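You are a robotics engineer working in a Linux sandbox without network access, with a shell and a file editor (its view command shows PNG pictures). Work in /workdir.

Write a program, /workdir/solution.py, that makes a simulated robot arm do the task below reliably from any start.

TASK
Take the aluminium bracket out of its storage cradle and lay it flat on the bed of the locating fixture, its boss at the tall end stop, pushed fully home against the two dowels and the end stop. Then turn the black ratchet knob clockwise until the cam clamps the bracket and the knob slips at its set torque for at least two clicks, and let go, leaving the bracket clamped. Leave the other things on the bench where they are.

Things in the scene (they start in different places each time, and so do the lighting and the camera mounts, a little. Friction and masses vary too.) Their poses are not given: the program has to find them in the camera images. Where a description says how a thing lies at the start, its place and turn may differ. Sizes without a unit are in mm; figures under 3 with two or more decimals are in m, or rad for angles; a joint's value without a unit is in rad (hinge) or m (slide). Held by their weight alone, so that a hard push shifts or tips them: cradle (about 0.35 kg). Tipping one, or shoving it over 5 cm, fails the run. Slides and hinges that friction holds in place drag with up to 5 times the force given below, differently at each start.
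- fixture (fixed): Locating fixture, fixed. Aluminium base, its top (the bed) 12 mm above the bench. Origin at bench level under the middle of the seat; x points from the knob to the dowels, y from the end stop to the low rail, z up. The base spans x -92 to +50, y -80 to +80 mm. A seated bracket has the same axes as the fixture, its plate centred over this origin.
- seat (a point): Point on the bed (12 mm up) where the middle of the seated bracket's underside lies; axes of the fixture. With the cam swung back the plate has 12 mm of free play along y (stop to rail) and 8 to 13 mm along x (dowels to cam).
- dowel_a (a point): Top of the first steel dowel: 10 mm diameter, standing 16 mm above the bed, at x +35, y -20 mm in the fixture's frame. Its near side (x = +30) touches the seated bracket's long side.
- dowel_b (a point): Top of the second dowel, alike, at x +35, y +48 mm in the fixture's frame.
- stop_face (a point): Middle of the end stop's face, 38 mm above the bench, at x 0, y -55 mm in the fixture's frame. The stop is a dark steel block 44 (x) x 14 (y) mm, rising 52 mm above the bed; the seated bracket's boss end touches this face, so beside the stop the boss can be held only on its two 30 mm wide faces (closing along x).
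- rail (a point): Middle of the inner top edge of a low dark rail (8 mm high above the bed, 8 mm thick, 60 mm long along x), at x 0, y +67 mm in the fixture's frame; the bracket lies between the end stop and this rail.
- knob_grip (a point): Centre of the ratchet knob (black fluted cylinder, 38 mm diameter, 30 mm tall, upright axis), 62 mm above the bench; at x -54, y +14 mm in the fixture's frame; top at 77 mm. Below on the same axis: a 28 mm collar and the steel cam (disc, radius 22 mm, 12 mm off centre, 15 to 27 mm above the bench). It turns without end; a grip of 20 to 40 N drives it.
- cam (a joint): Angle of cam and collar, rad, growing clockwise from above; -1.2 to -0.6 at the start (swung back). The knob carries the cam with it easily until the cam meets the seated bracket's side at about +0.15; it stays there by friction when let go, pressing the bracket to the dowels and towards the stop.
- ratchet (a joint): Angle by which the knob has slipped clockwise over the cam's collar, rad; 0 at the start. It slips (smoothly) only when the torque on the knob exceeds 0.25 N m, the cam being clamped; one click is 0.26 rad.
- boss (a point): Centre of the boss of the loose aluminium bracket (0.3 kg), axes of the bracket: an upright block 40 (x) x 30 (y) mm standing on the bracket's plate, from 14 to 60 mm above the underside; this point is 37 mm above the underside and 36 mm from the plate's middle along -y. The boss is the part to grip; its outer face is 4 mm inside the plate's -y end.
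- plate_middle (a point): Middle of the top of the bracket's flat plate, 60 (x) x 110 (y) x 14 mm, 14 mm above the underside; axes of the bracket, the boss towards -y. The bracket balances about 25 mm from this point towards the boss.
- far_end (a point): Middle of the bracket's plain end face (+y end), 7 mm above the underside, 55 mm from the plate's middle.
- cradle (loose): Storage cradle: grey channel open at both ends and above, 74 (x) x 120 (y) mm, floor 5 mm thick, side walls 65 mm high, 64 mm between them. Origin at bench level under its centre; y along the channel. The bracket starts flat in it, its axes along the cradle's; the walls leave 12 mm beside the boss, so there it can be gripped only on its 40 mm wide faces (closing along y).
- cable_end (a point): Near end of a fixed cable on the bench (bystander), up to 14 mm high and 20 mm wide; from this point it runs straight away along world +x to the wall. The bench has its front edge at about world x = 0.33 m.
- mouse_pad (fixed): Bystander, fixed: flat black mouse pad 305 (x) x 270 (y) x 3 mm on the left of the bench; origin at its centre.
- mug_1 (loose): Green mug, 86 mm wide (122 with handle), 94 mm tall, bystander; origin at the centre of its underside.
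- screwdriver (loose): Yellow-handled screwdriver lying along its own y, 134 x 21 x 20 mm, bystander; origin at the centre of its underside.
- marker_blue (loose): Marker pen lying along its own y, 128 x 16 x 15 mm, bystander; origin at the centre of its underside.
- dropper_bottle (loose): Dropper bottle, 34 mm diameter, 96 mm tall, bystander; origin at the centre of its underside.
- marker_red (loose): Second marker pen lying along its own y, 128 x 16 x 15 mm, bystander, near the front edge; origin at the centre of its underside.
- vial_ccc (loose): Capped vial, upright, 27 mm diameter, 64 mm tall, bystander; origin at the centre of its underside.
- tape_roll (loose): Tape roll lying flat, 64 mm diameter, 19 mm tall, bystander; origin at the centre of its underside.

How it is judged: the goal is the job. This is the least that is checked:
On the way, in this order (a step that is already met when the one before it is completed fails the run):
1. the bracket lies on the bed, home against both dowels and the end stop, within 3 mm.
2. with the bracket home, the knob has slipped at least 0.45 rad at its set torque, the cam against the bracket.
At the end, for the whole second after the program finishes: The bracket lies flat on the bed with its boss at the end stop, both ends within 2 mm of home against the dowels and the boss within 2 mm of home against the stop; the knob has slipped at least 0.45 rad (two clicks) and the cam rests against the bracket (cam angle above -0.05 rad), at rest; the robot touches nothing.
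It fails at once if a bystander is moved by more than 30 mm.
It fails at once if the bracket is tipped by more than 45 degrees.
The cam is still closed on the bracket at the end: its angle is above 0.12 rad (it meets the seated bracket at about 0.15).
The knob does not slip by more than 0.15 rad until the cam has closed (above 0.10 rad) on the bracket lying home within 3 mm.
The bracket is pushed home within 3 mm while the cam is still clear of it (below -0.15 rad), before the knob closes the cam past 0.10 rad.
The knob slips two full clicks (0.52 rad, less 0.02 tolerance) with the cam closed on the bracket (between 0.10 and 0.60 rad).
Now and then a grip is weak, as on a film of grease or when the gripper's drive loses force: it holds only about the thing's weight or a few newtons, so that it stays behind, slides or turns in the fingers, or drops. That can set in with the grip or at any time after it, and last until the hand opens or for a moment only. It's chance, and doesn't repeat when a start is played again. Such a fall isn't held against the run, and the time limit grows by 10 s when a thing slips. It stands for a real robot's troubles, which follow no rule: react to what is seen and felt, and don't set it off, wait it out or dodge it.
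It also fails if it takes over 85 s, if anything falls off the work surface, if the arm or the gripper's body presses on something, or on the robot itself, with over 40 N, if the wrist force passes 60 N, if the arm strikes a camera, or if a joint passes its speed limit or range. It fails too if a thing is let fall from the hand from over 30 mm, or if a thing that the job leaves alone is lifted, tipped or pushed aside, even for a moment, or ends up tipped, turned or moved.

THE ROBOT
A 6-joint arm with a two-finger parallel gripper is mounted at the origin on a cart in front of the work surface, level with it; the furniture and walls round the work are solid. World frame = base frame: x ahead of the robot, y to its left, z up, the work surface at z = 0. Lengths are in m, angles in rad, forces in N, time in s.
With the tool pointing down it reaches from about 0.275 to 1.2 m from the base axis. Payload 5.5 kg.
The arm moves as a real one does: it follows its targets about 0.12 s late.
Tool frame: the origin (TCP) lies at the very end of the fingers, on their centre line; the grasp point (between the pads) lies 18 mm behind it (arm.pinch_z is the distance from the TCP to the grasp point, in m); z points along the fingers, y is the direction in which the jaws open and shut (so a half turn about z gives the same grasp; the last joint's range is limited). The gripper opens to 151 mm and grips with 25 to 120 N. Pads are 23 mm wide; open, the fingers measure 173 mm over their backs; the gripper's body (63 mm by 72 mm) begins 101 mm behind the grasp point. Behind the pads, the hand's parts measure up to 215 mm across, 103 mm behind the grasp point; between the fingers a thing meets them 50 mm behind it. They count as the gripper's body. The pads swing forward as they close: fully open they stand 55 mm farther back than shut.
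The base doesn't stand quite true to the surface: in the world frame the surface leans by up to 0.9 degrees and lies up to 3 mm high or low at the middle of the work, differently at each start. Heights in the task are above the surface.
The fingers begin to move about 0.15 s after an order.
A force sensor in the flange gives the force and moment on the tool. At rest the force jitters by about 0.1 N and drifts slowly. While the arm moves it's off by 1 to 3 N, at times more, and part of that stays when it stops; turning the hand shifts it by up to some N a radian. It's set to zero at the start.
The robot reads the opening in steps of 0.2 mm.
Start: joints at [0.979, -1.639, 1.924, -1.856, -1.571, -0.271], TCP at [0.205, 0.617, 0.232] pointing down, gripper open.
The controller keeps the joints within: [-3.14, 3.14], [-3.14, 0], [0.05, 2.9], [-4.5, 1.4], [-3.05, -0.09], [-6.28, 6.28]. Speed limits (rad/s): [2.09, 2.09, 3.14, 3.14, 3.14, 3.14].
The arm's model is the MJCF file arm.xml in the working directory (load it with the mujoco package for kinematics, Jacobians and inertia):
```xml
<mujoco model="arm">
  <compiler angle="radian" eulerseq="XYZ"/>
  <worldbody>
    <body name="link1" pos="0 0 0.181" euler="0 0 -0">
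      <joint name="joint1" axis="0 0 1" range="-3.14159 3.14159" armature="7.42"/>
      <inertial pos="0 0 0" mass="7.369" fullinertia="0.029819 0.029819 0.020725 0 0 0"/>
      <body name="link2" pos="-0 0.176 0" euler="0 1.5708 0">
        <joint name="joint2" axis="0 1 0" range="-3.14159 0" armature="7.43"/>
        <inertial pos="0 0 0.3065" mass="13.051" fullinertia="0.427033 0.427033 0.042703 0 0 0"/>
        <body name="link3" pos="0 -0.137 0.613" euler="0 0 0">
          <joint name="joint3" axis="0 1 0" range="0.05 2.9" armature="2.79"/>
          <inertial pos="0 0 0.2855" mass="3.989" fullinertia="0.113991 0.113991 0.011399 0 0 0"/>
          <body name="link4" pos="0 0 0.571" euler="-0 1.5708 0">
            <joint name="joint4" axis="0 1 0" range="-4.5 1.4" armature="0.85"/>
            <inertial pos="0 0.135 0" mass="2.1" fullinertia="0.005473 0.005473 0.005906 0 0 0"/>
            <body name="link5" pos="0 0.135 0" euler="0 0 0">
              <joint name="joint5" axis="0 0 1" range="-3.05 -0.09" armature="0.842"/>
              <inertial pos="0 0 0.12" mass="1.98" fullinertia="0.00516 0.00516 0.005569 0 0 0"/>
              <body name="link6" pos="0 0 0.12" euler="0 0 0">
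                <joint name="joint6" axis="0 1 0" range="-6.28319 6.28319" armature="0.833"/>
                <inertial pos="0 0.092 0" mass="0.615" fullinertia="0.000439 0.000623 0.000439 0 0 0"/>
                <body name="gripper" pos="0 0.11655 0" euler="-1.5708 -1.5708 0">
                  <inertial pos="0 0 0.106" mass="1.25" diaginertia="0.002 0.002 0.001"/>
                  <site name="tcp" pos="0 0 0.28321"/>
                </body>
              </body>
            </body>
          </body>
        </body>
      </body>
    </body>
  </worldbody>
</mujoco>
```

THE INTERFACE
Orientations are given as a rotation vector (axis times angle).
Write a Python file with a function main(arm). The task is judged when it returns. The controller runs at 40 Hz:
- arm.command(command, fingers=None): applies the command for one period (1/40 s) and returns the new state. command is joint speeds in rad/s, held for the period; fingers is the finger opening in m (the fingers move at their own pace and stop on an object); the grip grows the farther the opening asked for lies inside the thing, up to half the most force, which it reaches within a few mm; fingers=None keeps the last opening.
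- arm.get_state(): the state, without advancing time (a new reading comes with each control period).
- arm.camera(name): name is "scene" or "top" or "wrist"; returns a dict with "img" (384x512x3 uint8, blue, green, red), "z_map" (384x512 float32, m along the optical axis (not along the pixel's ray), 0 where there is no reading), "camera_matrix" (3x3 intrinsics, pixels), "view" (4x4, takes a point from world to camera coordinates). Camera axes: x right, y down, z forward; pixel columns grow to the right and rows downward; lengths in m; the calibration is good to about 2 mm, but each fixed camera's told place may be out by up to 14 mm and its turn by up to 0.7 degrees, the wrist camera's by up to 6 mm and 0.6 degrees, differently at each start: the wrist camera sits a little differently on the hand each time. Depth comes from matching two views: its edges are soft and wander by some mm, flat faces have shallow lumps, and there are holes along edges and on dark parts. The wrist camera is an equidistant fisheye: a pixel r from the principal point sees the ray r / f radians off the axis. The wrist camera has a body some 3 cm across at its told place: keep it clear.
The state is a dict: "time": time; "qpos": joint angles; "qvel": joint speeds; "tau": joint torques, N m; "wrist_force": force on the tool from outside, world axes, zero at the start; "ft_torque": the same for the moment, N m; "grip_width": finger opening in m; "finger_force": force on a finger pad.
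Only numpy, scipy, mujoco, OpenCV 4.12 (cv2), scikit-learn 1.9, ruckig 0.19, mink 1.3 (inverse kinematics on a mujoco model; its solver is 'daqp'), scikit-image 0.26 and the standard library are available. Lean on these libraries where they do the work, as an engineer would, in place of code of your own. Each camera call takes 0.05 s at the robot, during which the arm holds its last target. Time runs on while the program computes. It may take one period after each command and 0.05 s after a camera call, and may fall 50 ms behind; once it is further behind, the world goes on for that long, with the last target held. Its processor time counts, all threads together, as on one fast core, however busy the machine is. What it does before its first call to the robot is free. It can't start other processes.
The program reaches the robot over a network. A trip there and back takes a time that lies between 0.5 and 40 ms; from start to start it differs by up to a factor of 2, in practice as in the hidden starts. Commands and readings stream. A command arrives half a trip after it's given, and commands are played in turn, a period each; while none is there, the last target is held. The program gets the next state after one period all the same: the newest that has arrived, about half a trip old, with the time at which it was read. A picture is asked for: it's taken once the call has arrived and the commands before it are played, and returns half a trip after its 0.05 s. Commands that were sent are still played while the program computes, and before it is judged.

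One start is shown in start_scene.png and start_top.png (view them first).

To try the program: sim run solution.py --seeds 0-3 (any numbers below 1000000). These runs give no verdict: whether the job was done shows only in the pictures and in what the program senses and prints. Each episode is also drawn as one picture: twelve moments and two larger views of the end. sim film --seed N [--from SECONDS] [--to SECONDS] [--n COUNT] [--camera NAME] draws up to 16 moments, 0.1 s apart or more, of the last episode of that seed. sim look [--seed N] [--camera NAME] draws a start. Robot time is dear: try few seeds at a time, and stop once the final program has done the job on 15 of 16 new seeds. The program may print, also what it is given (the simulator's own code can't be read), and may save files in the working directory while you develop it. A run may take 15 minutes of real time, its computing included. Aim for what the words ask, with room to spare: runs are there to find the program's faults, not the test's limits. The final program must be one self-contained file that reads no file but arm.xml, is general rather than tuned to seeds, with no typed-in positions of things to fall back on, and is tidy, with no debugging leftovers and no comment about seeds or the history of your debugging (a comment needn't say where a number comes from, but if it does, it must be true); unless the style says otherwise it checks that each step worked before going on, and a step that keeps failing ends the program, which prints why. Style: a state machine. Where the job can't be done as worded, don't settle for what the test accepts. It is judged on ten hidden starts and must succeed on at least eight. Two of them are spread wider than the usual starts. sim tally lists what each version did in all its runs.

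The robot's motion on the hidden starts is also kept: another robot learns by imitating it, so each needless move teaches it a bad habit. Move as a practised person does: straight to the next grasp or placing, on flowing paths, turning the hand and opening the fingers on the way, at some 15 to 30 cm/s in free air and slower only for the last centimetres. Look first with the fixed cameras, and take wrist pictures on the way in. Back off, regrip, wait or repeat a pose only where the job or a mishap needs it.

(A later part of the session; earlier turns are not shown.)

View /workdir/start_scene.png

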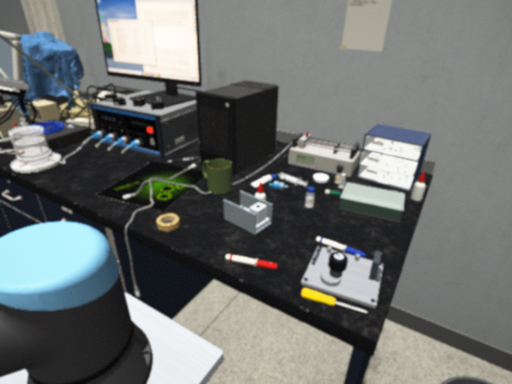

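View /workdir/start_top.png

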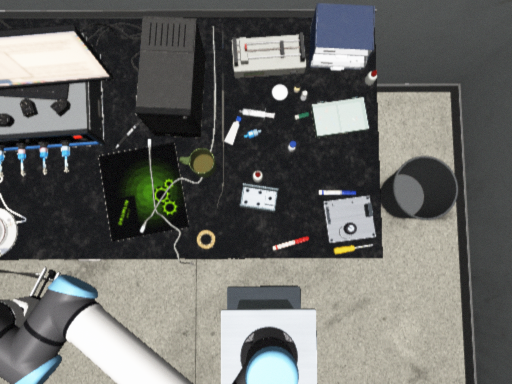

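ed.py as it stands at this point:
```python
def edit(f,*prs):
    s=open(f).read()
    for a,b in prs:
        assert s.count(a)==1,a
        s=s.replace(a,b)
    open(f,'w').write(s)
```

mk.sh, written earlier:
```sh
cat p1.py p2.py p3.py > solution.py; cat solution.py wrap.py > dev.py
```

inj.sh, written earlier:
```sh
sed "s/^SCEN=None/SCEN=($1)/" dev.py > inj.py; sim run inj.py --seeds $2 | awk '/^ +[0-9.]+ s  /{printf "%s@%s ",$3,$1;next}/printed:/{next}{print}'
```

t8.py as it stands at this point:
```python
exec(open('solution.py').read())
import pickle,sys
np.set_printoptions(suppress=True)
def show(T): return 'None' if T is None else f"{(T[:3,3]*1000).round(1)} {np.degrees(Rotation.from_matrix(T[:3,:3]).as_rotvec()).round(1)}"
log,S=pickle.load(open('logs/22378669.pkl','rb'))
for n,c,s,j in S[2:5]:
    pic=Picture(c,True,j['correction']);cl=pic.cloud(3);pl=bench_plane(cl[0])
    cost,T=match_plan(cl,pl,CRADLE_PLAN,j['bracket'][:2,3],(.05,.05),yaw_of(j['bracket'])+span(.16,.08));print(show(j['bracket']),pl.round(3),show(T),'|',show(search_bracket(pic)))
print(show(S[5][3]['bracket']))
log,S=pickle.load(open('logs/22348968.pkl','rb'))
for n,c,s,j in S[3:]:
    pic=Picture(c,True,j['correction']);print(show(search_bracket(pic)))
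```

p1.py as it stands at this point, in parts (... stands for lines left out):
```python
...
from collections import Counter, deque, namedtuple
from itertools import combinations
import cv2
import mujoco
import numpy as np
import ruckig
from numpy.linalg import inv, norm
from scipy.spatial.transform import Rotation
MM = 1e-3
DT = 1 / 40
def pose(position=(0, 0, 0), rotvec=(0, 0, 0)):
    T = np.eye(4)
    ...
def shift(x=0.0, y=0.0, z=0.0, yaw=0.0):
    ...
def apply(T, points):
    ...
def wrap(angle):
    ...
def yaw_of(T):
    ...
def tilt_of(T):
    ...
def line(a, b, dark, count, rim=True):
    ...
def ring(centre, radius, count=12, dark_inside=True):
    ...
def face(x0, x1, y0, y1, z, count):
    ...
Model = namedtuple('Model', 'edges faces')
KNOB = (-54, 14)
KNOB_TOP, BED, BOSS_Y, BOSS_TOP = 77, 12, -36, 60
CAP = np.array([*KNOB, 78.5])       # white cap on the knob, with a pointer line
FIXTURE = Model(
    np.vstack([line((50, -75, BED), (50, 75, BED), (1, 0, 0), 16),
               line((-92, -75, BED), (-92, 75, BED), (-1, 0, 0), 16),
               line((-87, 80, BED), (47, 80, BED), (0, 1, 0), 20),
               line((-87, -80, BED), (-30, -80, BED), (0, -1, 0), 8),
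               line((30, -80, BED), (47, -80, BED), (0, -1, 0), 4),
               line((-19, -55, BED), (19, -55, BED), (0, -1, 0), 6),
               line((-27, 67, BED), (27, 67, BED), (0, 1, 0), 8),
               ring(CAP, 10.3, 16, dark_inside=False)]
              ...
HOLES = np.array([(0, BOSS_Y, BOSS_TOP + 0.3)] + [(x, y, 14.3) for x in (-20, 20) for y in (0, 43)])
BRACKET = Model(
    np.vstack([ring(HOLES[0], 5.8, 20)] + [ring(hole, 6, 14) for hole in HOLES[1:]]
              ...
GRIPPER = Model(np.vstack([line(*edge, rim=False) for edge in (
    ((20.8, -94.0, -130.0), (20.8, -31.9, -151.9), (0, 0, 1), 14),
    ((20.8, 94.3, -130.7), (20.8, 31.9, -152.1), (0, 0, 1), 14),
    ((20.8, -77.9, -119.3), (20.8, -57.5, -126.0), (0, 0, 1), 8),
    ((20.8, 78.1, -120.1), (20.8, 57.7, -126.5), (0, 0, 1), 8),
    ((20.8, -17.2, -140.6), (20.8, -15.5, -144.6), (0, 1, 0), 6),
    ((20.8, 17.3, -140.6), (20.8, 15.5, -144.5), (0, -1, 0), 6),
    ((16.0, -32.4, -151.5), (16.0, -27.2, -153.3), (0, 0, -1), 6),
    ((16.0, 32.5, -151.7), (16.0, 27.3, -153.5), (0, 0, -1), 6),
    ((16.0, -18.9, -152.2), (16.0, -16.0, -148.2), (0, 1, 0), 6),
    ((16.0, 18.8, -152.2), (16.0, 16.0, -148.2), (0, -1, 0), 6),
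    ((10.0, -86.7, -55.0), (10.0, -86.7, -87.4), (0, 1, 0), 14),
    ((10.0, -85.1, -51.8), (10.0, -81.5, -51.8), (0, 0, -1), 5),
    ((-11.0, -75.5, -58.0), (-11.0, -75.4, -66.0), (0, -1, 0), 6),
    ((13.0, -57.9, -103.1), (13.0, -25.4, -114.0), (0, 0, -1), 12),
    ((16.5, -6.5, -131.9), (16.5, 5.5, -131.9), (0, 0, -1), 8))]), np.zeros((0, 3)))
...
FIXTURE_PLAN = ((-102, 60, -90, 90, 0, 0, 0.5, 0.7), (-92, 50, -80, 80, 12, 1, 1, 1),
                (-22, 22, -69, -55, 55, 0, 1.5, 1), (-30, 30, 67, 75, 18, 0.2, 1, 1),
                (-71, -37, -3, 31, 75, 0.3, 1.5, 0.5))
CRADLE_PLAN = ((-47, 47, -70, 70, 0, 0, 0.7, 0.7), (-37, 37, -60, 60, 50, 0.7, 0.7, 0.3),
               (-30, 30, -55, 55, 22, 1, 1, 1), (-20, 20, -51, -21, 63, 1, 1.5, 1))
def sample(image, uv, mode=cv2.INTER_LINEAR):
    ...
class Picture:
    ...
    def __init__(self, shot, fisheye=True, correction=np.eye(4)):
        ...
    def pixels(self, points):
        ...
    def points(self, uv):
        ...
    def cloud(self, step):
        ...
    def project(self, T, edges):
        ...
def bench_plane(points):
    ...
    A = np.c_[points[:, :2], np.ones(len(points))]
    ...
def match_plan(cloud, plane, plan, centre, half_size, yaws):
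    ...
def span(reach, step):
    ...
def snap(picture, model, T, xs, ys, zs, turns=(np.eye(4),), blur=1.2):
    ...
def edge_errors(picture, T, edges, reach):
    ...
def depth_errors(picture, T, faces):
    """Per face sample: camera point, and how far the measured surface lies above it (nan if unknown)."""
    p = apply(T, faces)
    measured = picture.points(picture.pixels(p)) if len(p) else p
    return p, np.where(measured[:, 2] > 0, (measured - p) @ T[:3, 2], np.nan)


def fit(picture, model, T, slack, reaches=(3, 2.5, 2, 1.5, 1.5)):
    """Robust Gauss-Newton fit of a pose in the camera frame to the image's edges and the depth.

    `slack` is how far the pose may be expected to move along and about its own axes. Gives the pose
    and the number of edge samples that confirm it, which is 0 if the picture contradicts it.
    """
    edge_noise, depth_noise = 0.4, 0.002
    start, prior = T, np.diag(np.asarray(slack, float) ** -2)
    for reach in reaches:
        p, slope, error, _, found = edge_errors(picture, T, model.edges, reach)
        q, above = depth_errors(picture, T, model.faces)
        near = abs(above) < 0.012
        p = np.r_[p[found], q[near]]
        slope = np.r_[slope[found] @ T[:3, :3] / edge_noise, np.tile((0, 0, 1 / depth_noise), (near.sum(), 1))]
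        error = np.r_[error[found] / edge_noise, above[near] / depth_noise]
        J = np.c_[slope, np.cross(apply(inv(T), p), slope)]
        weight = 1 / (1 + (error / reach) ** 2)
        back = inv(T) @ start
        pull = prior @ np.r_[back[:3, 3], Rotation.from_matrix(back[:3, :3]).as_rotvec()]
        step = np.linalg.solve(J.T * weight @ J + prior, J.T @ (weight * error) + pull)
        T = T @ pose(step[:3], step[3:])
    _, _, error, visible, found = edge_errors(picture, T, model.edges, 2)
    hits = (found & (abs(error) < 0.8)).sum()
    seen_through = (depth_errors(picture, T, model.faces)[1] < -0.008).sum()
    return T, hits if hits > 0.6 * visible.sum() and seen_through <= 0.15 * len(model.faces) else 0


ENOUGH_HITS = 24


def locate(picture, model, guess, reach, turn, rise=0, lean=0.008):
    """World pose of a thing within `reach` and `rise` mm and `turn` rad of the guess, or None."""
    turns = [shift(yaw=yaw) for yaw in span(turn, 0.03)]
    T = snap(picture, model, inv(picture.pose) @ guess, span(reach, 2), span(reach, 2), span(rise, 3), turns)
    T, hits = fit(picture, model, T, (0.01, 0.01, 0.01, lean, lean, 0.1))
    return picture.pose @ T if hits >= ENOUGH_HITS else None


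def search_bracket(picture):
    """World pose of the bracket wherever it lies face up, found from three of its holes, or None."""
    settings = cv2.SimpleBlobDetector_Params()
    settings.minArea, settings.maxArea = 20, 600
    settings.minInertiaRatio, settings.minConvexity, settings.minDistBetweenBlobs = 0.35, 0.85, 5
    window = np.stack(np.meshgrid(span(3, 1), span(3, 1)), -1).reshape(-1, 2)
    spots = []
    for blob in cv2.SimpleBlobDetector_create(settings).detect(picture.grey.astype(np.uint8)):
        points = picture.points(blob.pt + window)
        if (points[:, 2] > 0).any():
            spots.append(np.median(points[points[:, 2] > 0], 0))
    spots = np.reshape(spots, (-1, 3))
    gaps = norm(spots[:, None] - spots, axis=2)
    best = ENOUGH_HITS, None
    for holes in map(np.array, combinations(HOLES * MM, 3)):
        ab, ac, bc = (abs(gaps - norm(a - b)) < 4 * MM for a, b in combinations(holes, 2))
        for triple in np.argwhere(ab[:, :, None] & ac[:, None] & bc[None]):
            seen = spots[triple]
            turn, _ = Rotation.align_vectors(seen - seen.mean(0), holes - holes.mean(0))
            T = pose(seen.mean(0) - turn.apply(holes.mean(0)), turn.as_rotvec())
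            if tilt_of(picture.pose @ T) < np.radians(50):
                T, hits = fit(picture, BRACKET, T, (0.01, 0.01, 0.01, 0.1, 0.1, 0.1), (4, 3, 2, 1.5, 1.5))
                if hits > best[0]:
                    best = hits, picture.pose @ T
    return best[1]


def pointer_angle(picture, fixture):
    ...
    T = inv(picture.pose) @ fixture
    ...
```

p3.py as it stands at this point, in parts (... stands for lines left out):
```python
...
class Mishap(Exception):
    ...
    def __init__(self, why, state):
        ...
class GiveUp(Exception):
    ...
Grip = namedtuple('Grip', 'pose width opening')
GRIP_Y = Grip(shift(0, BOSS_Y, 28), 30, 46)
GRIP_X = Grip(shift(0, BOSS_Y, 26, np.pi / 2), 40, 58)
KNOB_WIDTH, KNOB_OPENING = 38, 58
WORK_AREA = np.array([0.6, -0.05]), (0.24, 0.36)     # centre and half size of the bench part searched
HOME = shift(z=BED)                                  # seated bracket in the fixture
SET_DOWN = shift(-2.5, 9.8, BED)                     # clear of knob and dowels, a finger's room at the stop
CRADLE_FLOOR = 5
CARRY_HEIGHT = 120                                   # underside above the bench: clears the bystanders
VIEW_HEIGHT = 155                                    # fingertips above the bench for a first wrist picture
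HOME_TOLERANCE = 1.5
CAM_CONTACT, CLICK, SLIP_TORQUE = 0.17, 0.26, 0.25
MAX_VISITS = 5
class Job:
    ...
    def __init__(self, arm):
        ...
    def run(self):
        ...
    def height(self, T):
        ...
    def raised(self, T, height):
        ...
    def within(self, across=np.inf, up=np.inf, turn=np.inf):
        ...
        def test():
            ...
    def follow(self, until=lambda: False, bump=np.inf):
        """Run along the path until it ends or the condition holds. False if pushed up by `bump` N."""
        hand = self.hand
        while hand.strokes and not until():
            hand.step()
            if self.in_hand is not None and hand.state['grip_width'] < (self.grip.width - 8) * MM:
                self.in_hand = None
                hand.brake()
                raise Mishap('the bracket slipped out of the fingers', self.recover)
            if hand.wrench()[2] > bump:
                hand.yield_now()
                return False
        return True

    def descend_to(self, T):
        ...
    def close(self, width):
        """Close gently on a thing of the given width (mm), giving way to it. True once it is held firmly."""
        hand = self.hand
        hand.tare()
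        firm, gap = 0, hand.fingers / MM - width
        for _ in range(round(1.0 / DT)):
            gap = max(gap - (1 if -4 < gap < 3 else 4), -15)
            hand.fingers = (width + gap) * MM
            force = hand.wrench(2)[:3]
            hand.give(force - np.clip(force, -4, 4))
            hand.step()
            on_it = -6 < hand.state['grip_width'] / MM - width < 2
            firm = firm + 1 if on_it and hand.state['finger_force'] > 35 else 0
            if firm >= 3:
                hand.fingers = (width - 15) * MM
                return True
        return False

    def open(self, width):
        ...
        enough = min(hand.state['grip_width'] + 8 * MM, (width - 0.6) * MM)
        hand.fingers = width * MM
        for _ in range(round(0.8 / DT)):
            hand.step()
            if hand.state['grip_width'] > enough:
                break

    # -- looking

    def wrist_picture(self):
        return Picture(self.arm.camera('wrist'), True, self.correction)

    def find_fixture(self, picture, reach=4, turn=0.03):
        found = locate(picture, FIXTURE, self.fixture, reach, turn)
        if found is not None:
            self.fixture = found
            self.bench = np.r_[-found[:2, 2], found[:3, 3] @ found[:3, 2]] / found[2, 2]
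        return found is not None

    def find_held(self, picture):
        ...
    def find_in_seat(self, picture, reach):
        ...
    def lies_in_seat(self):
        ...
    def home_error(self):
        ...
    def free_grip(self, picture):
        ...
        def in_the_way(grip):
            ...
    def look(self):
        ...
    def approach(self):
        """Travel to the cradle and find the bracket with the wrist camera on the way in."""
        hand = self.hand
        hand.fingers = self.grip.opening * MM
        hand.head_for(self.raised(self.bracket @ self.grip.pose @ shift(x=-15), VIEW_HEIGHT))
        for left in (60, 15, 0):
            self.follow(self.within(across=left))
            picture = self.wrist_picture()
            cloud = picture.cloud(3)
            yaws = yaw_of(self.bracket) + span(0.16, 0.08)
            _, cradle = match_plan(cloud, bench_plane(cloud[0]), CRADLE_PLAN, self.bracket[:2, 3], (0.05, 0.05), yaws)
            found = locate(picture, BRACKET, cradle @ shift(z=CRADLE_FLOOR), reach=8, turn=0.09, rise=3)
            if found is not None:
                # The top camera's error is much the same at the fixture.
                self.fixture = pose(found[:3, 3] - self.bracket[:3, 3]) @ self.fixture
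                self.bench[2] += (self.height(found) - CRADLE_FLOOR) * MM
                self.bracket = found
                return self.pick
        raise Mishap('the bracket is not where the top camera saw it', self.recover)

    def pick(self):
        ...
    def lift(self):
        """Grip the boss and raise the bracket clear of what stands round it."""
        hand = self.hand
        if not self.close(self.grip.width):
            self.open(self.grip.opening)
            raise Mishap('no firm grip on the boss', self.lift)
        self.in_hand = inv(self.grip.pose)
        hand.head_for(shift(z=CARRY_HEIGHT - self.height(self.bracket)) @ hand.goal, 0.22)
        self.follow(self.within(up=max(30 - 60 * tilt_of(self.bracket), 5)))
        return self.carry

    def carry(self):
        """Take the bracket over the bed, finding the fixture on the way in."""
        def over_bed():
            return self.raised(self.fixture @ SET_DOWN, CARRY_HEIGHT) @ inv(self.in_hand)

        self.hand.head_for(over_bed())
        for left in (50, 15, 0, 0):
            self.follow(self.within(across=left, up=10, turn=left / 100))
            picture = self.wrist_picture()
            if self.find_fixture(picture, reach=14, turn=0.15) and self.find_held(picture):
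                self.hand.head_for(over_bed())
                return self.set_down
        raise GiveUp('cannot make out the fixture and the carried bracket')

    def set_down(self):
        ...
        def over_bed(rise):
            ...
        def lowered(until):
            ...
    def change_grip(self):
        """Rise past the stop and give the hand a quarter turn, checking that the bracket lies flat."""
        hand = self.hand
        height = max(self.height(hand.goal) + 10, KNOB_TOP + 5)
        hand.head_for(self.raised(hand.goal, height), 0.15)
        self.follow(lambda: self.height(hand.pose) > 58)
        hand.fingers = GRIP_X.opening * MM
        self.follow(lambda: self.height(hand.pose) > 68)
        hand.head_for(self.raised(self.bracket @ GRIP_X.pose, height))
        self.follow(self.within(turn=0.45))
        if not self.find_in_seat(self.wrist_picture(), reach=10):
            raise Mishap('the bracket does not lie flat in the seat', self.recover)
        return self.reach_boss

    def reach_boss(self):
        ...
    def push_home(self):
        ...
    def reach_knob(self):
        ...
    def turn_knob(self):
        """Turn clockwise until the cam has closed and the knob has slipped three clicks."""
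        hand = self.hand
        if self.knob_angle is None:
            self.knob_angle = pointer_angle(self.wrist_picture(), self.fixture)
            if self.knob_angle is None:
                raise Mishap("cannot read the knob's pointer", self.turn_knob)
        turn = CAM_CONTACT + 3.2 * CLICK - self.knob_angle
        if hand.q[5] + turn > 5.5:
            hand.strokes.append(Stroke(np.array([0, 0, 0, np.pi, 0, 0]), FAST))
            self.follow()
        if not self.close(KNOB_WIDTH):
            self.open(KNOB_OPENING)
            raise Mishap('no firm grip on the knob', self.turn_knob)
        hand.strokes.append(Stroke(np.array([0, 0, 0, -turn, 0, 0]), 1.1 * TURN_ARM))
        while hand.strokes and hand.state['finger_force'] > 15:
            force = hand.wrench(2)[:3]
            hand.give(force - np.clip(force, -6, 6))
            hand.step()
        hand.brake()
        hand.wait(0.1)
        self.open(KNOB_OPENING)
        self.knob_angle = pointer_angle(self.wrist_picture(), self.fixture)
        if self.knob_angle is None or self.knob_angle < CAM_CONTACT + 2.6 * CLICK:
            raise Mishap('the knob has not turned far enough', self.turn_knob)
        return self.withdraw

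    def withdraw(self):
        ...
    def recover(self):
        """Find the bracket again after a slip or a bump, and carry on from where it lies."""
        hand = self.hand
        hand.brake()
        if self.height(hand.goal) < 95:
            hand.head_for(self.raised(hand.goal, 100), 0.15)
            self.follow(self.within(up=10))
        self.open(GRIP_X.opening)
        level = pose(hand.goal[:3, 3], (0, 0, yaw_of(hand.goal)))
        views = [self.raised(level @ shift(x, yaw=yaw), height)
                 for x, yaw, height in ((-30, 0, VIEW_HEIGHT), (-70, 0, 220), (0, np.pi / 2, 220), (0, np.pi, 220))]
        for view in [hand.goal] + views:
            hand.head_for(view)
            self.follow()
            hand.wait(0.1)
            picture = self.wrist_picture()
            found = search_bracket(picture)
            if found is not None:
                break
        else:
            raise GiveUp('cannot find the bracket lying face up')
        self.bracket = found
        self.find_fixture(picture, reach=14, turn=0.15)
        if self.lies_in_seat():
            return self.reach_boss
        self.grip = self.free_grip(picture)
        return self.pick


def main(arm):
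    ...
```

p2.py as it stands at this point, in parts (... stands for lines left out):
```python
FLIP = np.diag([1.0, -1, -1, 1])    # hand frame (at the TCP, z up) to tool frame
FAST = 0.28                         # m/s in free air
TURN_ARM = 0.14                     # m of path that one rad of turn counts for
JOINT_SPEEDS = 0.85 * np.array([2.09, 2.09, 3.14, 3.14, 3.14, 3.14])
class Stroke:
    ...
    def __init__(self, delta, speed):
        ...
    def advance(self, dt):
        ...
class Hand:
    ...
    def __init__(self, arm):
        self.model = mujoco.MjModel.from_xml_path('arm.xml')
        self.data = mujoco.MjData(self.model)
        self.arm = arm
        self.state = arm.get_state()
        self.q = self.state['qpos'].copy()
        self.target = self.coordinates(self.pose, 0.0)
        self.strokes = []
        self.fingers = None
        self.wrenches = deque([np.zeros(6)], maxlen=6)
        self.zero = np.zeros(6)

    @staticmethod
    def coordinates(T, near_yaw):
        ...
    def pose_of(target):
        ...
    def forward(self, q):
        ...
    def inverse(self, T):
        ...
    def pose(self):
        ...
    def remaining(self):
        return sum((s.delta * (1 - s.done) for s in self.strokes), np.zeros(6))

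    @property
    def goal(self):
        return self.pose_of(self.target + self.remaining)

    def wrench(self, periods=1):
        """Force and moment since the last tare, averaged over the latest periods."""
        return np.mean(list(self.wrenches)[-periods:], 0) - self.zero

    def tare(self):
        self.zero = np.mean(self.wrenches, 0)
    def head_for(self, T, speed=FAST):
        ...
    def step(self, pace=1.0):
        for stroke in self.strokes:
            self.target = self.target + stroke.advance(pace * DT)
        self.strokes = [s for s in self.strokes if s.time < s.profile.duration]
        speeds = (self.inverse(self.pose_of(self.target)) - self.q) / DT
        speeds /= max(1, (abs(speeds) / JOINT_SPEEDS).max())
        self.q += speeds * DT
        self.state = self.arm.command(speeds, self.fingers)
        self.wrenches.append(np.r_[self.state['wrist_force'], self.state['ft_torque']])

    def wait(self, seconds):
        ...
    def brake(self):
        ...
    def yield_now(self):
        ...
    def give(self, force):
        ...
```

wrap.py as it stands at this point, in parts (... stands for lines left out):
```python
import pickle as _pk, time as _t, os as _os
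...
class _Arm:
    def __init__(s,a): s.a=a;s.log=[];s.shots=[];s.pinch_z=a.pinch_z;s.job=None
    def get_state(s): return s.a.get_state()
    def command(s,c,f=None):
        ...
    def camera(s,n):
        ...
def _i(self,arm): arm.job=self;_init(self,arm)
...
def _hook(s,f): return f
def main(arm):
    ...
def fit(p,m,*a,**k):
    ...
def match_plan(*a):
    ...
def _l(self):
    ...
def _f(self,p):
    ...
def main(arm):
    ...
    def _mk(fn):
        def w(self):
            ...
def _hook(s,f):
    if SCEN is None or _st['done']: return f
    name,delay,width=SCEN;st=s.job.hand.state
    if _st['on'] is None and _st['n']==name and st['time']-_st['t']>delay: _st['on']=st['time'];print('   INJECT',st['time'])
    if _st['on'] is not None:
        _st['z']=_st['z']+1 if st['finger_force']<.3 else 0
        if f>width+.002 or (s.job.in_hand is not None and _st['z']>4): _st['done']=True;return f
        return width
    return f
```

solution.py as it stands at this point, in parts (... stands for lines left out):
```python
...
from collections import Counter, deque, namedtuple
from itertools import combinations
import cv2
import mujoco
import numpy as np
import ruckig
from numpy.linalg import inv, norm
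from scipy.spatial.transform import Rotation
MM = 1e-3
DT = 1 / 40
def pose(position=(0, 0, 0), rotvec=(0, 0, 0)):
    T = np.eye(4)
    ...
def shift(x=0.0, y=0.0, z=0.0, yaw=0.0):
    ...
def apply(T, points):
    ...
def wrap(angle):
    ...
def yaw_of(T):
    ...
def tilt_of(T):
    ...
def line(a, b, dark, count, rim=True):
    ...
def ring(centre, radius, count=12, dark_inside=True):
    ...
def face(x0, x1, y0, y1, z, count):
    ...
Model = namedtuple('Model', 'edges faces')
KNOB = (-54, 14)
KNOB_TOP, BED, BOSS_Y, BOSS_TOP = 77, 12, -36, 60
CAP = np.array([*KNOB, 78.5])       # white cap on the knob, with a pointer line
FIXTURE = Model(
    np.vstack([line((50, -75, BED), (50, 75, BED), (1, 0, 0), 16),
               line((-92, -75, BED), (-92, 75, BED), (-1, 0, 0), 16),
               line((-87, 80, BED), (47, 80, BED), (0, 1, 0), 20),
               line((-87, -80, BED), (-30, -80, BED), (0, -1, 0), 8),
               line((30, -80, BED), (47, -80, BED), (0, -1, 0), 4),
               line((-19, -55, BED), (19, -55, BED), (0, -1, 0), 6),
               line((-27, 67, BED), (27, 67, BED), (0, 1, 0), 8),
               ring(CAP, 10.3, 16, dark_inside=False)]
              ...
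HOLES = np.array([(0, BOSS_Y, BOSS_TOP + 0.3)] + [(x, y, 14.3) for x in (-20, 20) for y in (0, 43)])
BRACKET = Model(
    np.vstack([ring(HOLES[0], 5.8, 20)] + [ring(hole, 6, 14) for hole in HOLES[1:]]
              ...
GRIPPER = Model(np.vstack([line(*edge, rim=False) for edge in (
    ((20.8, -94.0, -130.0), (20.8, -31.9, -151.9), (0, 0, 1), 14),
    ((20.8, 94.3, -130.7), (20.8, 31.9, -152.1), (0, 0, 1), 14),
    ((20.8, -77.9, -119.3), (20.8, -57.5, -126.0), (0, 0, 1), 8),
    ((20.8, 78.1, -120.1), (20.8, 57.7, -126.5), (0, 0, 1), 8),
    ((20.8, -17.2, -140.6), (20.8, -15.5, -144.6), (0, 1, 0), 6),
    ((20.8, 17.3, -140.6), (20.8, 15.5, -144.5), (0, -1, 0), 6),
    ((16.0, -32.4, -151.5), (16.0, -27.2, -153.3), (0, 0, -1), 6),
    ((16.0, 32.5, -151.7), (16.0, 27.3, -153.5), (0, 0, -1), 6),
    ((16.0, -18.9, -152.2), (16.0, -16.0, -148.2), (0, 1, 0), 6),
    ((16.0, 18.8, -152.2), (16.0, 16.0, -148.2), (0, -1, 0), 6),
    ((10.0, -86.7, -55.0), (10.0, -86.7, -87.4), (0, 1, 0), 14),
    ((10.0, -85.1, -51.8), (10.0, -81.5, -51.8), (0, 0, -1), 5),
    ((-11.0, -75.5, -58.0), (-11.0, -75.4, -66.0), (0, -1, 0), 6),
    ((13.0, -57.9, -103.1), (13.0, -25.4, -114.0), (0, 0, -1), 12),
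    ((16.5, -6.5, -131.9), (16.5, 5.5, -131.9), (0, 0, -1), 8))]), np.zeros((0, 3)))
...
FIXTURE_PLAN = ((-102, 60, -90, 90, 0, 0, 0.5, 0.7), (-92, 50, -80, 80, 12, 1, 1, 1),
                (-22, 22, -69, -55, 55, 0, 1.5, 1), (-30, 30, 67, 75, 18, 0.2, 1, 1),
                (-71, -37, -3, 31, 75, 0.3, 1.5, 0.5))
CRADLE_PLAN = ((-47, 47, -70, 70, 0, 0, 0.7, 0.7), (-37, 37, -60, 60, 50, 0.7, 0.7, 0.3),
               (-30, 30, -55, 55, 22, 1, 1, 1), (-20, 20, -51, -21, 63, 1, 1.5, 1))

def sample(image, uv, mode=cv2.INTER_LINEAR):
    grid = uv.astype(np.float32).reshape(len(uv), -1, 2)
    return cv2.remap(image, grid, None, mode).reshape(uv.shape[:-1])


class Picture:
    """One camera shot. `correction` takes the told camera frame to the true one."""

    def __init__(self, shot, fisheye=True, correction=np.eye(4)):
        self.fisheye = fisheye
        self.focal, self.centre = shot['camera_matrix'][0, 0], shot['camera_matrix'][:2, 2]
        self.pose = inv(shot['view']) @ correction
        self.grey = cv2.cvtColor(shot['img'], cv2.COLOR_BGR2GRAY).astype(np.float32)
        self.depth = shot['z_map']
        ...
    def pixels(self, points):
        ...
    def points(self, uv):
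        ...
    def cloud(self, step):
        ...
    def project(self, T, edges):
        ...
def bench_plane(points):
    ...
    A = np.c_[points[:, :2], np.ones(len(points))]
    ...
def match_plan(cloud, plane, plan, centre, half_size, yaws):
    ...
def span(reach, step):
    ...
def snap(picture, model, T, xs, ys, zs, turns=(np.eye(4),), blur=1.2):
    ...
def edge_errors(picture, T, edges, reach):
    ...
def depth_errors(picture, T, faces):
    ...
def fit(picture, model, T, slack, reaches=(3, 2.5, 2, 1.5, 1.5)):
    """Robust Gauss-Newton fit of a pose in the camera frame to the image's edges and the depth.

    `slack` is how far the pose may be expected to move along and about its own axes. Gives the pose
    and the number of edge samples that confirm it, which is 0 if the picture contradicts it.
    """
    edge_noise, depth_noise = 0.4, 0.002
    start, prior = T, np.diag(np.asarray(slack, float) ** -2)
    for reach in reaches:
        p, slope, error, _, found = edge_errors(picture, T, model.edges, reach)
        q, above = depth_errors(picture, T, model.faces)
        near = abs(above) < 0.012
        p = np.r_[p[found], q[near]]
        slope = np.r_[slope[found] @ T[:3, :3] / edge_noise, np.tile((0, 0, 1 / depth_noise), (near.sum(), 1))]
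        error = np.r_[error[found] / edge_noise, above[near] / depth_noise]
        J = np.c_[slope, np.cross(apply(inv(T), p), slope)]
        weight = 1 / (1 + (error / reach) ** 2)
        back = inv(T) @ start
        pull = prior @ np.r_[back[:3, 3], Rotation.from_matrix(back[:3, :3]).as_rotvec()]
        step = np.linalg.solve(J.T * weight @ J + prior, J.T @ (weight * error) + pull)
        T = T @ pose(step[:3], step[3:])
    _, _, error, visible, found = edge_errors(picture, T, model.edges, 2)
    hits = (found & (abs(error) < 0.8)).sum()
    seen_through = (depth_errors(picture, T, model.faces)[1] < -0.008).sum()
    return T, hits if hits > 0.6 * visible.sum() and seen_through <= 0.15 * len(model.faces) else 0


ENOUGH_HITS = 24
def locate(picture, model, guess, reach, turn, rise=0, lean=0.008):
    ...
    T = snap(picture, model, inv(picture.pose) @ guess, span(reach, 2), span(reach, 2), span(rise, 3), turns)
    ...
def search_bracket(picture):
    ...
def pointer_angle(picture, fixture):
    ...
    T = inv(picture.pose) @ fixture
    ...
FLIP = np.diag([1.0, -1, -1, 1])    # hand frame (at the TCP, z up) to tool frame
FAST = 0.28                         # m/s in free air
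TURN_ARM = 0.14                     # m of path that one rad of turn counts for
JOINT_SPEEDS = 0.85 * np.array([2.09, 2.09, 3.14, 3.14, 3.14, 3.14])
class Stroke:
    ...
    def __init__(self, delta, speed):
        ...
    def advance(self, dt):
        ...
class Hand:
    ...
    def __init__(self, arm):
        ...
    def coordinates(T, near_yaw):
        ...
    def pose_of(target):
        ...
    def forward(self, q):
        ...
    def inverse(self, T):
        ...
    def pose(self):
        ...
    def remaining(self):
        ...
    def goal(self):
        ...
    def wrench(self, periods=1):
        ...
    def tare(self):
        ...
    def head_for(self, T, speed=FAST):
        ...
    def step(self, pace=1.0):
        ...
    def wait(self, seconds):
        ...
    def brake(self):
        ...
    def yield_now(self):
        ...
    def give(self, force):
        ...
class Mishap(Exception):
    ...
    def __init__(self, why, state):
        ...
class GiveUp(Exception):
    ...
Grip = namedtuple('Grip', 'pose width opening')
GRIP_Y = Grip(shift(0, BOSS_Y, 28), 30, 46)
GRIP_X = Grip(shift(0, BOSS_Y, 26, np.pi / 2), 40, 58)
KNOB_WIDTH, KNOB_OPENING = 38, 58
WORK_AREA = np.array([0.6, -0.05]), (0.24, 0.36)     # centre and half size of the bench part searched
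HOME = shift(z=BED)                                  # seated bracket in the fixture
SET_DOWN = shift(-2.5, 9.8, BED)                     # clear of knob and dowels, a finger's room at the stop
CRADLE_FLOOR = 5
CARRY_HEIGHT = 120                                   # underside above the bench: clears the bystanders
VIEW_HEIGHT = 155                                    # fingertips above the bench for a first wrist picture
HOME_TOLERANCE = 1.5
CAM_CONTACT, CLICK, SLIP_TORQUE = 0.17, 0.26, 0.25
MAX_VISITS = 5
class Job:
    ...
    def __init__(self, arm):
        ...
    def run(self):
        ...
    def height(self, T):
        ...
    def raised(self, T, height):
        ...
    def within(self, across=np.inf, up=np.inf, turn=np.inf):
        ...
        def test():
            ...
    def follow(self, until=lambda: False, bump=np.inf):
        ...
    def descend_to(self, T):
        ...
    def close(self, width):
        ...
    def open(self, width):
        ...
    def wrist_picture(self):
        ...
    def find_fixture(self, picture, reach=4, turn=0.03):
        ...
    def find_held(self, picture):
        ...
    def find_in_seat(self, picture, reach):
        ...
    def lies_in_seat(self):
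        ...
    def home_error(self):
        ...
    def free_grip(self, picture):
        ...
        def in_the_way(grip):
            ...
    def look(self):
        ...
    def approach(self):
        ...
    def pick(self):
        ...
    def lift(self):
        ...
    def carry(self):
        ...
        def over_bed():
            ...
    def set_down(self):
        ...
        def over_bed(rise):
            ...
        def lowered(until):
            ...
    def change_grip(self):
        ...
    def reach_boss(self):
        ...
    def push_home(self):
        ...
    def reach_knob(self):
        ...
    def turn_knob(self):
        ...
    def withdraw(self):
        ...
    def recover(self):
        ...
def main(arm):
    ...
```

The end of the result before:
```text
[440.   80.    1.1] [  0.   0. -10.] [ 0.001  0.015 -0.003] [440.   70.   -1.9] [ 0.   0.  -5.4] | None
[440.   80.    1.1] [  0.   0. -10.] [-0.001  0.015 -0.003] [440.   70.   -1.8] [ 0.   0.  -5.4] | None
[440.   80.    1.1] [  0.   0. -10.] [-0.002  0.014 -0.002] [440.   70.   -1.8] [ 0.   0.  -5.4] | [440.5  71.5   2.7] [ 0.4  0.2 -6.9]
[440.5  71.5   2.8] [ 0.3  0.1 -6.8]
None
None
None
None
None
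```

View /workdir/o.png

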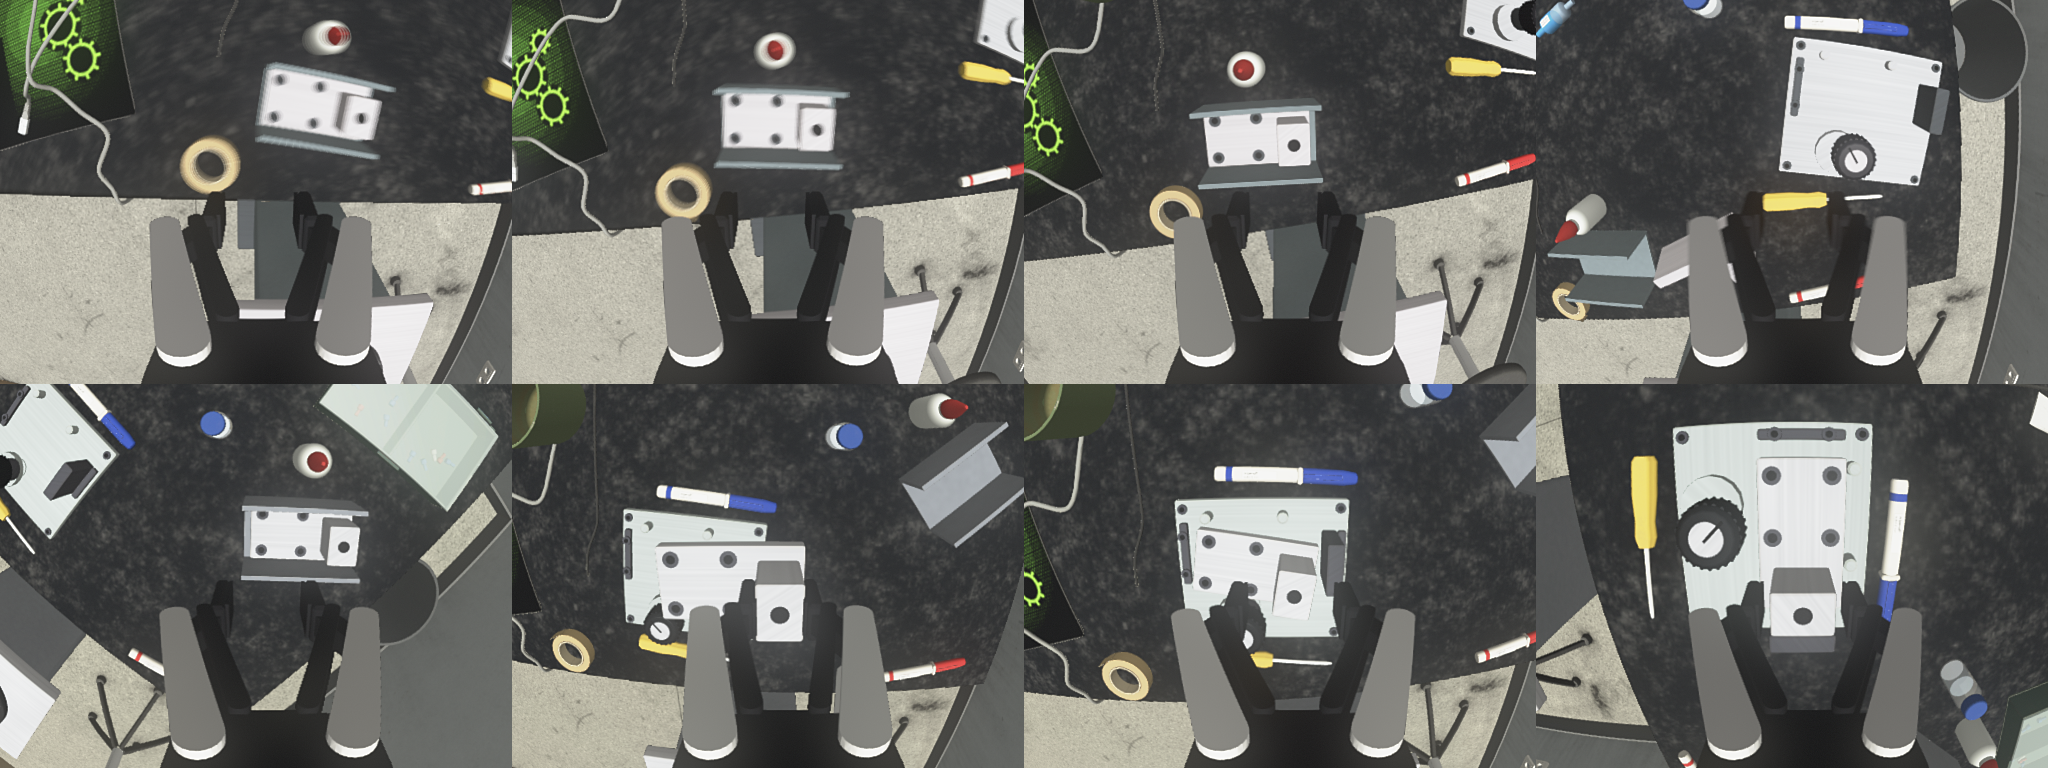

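```bash
cd /workdir; cat > t9.py <<'E'
src=open('solution.py').read().replace("hits > 0.6 * visible.sum() and","print('   share',round(hits/visible.sum(),2),round((found&(abs(error)<1.5)).sum()/visible.sum(),2),end=' ') or")
exec(src)
import pickle,sys
np.set_printoptions(suppress=True)
def show(T): return 'None' if T is None else f"{(T[:3,3]*1000).round(1)} {np.degrees(Rotation.from_matrix(T[:3,:3]).as_rotvec()).round(1)}"
log,S=pickle.load(open('logs/22378669.pkl','rb'))
for n,c,s,j in S[2:5]:
    pic=Picture(c,True,j['correction']);print(show(locate(pic,BRACKET,S[5][3]['bracket'],8,.09,3)))
log,S=pickle.load(open('logs/22348968.pkl','rb'))
ims=[]
for n,c,s,j in S[3:6]:
    st=cv2.SimpleBlobDetector_Params();st.minArea,st.maxArea=15,600;st.minInertiaRatio,st.minConvexity,st.minDistBetweenBlobs=.15,.8,5
    k=cv2.SimpleBlobDetector_create(st).detect(cv2.cvtColor(c['img'],6));ims.append(cv2.resize(cv2.drawKeypoints(c['img'],k,None,(0,0,255))[:200,256:],None,fx=2.5,fy=2.5));print(len(k))
cv2.imwrite('o.png',np.hstack(ims))
E
python t9.py
```

View /workdir/o.png

```text
   share 0.41 0.55 [441.   68.1   2.6] [ 0.7  0.2 -7.4]
   share 0.56 0.62 [440.7  70.9   2.7] [ 0.1 -0.2 -6.7]
   share 1.0 1.0 [440.5  71.5   2.7] [ 0.4  0.2 -6.9]
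17
18
20
```

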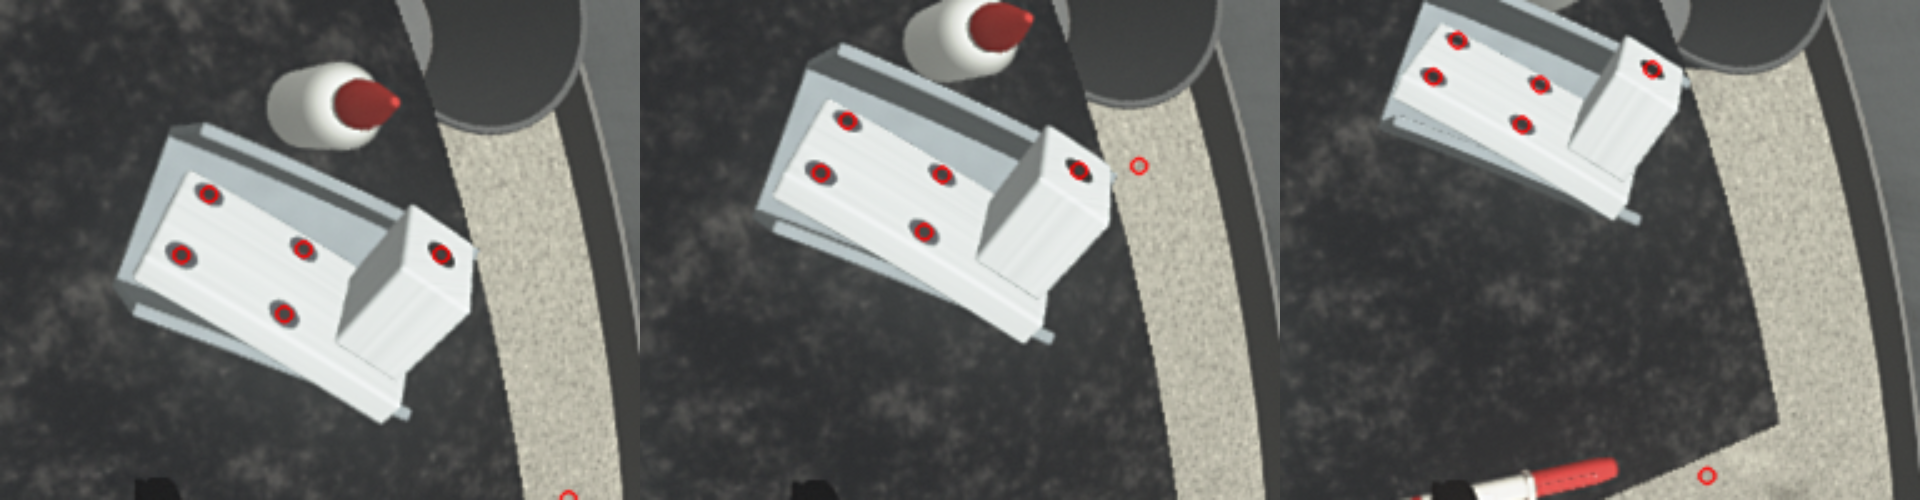

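```bash
cd /workdir; python - <<'E'
from ed import edit
edit('p1.py',
('def fit(picture, model, T, slack, reaches=(3, 2.5, 2, 1.5, 1.5)):','ENOUGH_HITS = 24\nSHARP, FAIR = 0.8, 0.6      # share of the visible edge samples that must fit; blur lowers it\n\n\ndef fit(picture, model, T, slack, reaches=(3, 2.5, 2, 1.5, 1.5), share=FAIR):'),
('hits > 0.6 * visible','hits > share * visible'),
('ENOUGH_HITS = 24\n\n\ndef locate(picture, model, guess, reach, turn, rise=0, lean=0.008):','def locate(picture, model, guess, reach, turn, rise=0, share=FAIR):'),
('(0.01, 0.01, 0.01, lean, lean, 0.1))','(0.01, 0.01, 0.01, 0.008, 0.008, 0.1), share=share)'),
('= 20, 600','= 15, 600'),('= 0.35, 0.85, 5','= 0.15, 0.8, 5'))
edit('p3.py',
('''    def find_fixture(self, picture, reach=4, turn=0.03):
        found = locate(picture, FIXTURE, self.fixture, reach, turn)''','''    def find_fixture(self, picture, reach=4, turn=0.03, share=SHARP):
        found = locate(picture, FIXTURE, self.fixture, reach, turn, share=share)'''),
('''        hand.head_for(self.raised(self.bracket @ self.grip.pose @ shift(x=-15), VIEW_HEIGHT))
        for left in (60, 15, 0):
            self.follow''','''        cradle = self.bracket
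        for left, share in ((60, SHARP), (0, FAIR), (0, FAIR)):
            hand.head_for(self.raised(cradle @ self.grip.pose @ shift(x=-15), VIEW_HEIGHT))
            self.follow'''),
('reach=8, turn=0.09, rise=3)','8, 0.09, rise=3, share=share)'),
('''        for left in (50, 15, 0, 0):
            self.follow(self.within(across=left, up=10, turn=left / 100))
            picture = self.wrist_picture()
            if self.find_fixture(picture, reach=14, turn=0.15) and''','''        for left, share in ((40, SHARP), (1, SHARP), (0, FAIR), (0, FAIR)):
            self.follow(self.within(across=left, up=10, turn=left / 100))
            picture = self.wrist_picture()
            if self.find_fixture(picture, 14, 0.15, share) and'''),
('''        self.follow(self.within(turn=0.45))
        if not self.find_in_seat(self.wrist_picture(), reach=10):
            raise Mishap('the bracket does not lie flat in the seat', self.recover)
        return self.reach_boss
''','''        for left in (0.35, 0):
            self.follow(self.within(turn=left))
            if self.find_in_seat(self.wrist_picture(), reach=10):
                return self.reach_boss
        raise Mishap('the bracket does not lie flat in the seat', self.recover)
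'''),
('self.find_fixture(picture, reach=14, turn=0.15)\n        if self.lies','self.find_fixture(picture, 14, 0.15)\n        if self.lies'),
('''            if self.in_hand is not None and hand.state['grip_width'] < (self.grip.width - 8) * MM:
                self.in_hand = None
                hand.brake()
                raise Mishap('the bracket slipped out of the fingers', self.recover)
''','''            if self.in_hand is not None:
                if hand.state['grip_width'] < (self.grip.width - 8) * MM:
                    self.in_hand = None
                    hand.brake()
                    raise Mishap('the bracket slipped out of the fingers', self.recover)
                if hand.firm:
                    self.bracket = hand.pose @ self.in_hand
'''),
("on_it and hand.state['finger_force'] > 35","on_it and hand.firm"),
('''        self.in_hand = inv(self.grip.pose)
        hand.head_for(shift(z=CARRY_HEIGHT - self.height(self.bracket)) @ hand.goal, 0.22)
        self.follow(self.within(up=max(30 - 60 * tilt_of(self.bracket), 5)))
        return self.carry
''','''        self.in_hand = inv(self.grip.pose)
        gripped_at = hand.goal
        hand.head_for(shift(z=max(CARRY_HEIGHT - self.height(self.bracket), 40)) @ gripped_at, 0.22)
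        clear = self.within(up=max(30 - 60 * tilt_of(self.bracket), 5))
        self.follow(lambda: clear() or not hand.firm)
        if not clear():
            self.put_back(gripped_at)
            raise Mishap('the grip went weak on the way up', self.lift)
        return self.carry
'''),
('''    # -- looking
''','''    def put_back(self, gripped_at):
        """Lower a slipping bracket to where it was lifted from, and open round it for a fresh grip."""
        hand = self.hand
        hand.brake()
        if self.height(hand.goal) - self.height(gripped_at) > 45:
            hand.head_for(shift(z=30) @ gripped_at, 0.16)
            self.follow(self.within(up=5))
        hand.head_for(gripped_at, 0.04)
        self.follow(bump=6)
        self.open(self.grip.opening)
        self.descend_to(gripped_at)

    # -- looking
'''),
("hand.state['finger_force'] > 15","hand.firm"),
('''        level = pose(hand.goal[:3, 3], (0, 0, yaw_of(hand.goal)))
''','''        level = pose((self.bracket @ GRIP_Y.pose)[:3, 3], (0, 0, yaw_of(hand.goal)))
'''),
)
edit('p2.py',
("        self.zero = np.zeros(6)\n","        self.zero = np.zeros(6)\n        self.squeezes = deque([0.0], maxlen=2)\n"),
("    def wrench(self","""    @property
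    def firm(self):
        \"\"\"Whether the fingers press on something with most of their force.\"\"\"
        return max(self.squeezes) > 35

    def wrench(self"""),
("self.state['ft_torque']])\n","self.state['ft_torque']])\n        self.squeezes.append(self.state['finger_force'])\n"))
E
sed -i "s/(s.job.in_hand is not None and _st\['z'\]>4)/(s.job.in_hand is not None and _st['z']>3)/" wrap.py
sh mk.sh; python t8.py | tail -5;  mv logs/* old/; sh inj.sh "'lift',0.7,.030" 15,18;  sh inj.sh "'carry',0.0,.0302" 13; sh inj.sh "'push_home',0.5,.040" 19;  sh inj.sh "'turn_knob',1.0,.0378" 20
```

```text
[ 539.3 -277.1   42.6] [ 13.4  51.  -50.8]
None
None
None
None
seed 15: ran (22.92 s, 0.22 s of it while the program computed)
  peaks (forces smoothed over 0.04 s; joint_speed as a share of its limit): {'wrist_N': 23.32, 'joint_speed': 0.63}
look@0.0 approach@0.0 pick@3.1 lift@4.2        INJECT 4.9417
             the bracket slipped out of the fingers
recover@5.8 pick@6.2 lift@7.3 carry@8.3 set_down@10.0 change_grip@12.0 reach_boss@13.4 push_home@14.3 reach_knob@16.4 turn_knob@18.1 withdraw@20.7     Done: bracket 0.1 mm from home, knob slipped 3.2 clicks.
    log logs/22569884.pkl
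    G122 c0.071 c0.070 c0.104 B0 c0.135 B74 B58 B0 B0 B58 B58 B58 B58 B0 B58 B0 B58 B0 B0 B58 B0 B58 B58 B0 B0 F12 seat(-205.0 310.3 -0.3 yaw0.095 tilt0.009) F0 F46 B67 held(0.6 35.7 -28.5 t0.004) F46 B66 held(0.6 35.6 -28.3 t0.007) F0 B63 seat(-3.7 9.9 2.1 yaw0.031 tilt0.008) F92 B75 seat(-0.1 0.3 1.8 yaw-0.001 tilt0.006) k24 k23 F122 B76 seat(0.0 -0.1 1.0 yaw-0.001 tilt0.005)
seed 18: ran (23.97 s, 0.31 s of it while the program computed)
  peaks (forces smoothed over 0.04 s; joint_speed as a share of its limit): {'wrist_N': 19.87, 'joint_speed': 0.63}
look@0.0 approach@0.0 pick@4.7 lift@5.8        INJECT 6.4833
             the grip went weak on the way up
lift@8.6 carry@9.5 set_down@10.9 change_grip@13.0 reach_boss@14.4 push_home@15.2 reach_knob@17.4 turn_knob@19.1 withdraw@21.8     Done: bracket 0.2 mm from home, knob slipped 3.3 clicks.
    log logs/22569815.pkl
    G116 c0.055 c0.110 c0.129 B0 c0.160 B67 F0 F41 B71 held(0.0 36.0 -28.6 t0.004) F57 B71 held(0.1 36.0 -28.6 t0.004) F104 B76 seat(-2.4 10.3 1.5 yaw-0.003 tilt0.002) F92 B76 seat(-0.1 0.3 1.9 yaw0.000 tilt0.006) k24 k24 F123 B76 seat(0.2 -0.1 1.5 yaw0.001 tilt0.003)
seed 15 drawn, picture: /workdir/pics/film_36_15.png
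seed 18 drawn, picture: /workdir/pics/film_36_18.png
2 run
seed 13: ran (13.92 s, 0.14 s of it while the program computed)
  peaks (forces smoothed over 0.04 s; joint_speed as a share of its limit): {'wrist_N': 7.59, 'joint_speed': 0.63}
look@0.0 approach@0.0 pick@3.8 lift@5.3 carry@6.3        INJECT 6.2833
             the bracket slipped out of the fingers
recover@7.1     Stopped: cannot find the bracket lying face up
    log logs/22603042.pkl
    G124 c0.041 c0.092 c0.120 B76 B0 B0 B0 B0 B0 B0 B0 B0 B0 B0
seed 13 drawn, picture: /workdir/pics/film_37_13.png
1 run
seed 19: ran (21.23 s, 0.12 s of it while the program computed)
  peaks (forces smoothed over 0.04 s; joint_speed as a share of its limit): {'wrist_N': 15.58, 'joint_speed': 0.63}
look@0.0 approach@0.0 pick@4.0 lift@5.2 carry@6.2 set_down@7.4 change_grip@9.4 reach_boss@10.8 push_home@11.6        INJECT 12.1583
reach_knob@14.4 turn_knob@16.2 withdraw@19.0     Done: bracket 0.1 mm from home, knob slipped 3.1 clicks.
    log logs/22655142.pkl
    G125 c0.044 c0.054 c0.128 B0 c0.125 B70 F0 F46 B65 held(0.8 36.1 -28.4 t0.003) F51 B68 held(0.8 36.1 -28.4 t0.004) F0 B66 seat(-3.3 9.3 2.0 yaw0.029 tilt0.007) F91 B76 seat(-0.1 0.3 1.7 yaw0.000 tilt0.005) k24 k24 F112 B79 seat(0.1 -0.0 0.8 yaw-0.001 tilt0.001)
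seed 19 drawn, picture: /workdir/pics/film_38_19.png
1 run
seed 20: ran (22.98 s, 0.17 s of it while the program computed)
  peaks (forces smoothed over 0.04 s; joint_speed as a share of its limit): {'wrist_N': 29.27, 'joint_speed': 0.63}
look@0.0 approach@0.0 pick@3.7 lift@5.1              the grip went weak on the way up
lift@7.1 carry@8.1 set_down@8.9 change_grip@11.0 reach_boss@12.4 push_home@13.3 reach_knob@14.8 turn_knob@16.5        INJECT 17.55
             the knob has not turned far enough
turn_knob@18.3 withdraw@20.7     Done: bracket 0.2 mm from home, knob slipped 2.9 clicks.
    log logs/22708967.pkl
    G123 c0.044 c0.061 c0.134 B72 F67 B62 held(1.4 35.9 -27.9 t0.007) F61 B65 held(1.3 35.7 -28.0 t0.009) F113 B76 seat(-2.8 10.5 1.6 yaw0.002 tilt0.001) F89 B75 seat(-0.4 0.4 1.9 yaw-0.003 tilt0.003) k24 k23 k24 F120 B76 seat(0.2 0.0 1.1 yaw-0.001 tilt0.003)
seed 20 drawn, picture: /workdir/pics/film_39_20.png
1 run
```

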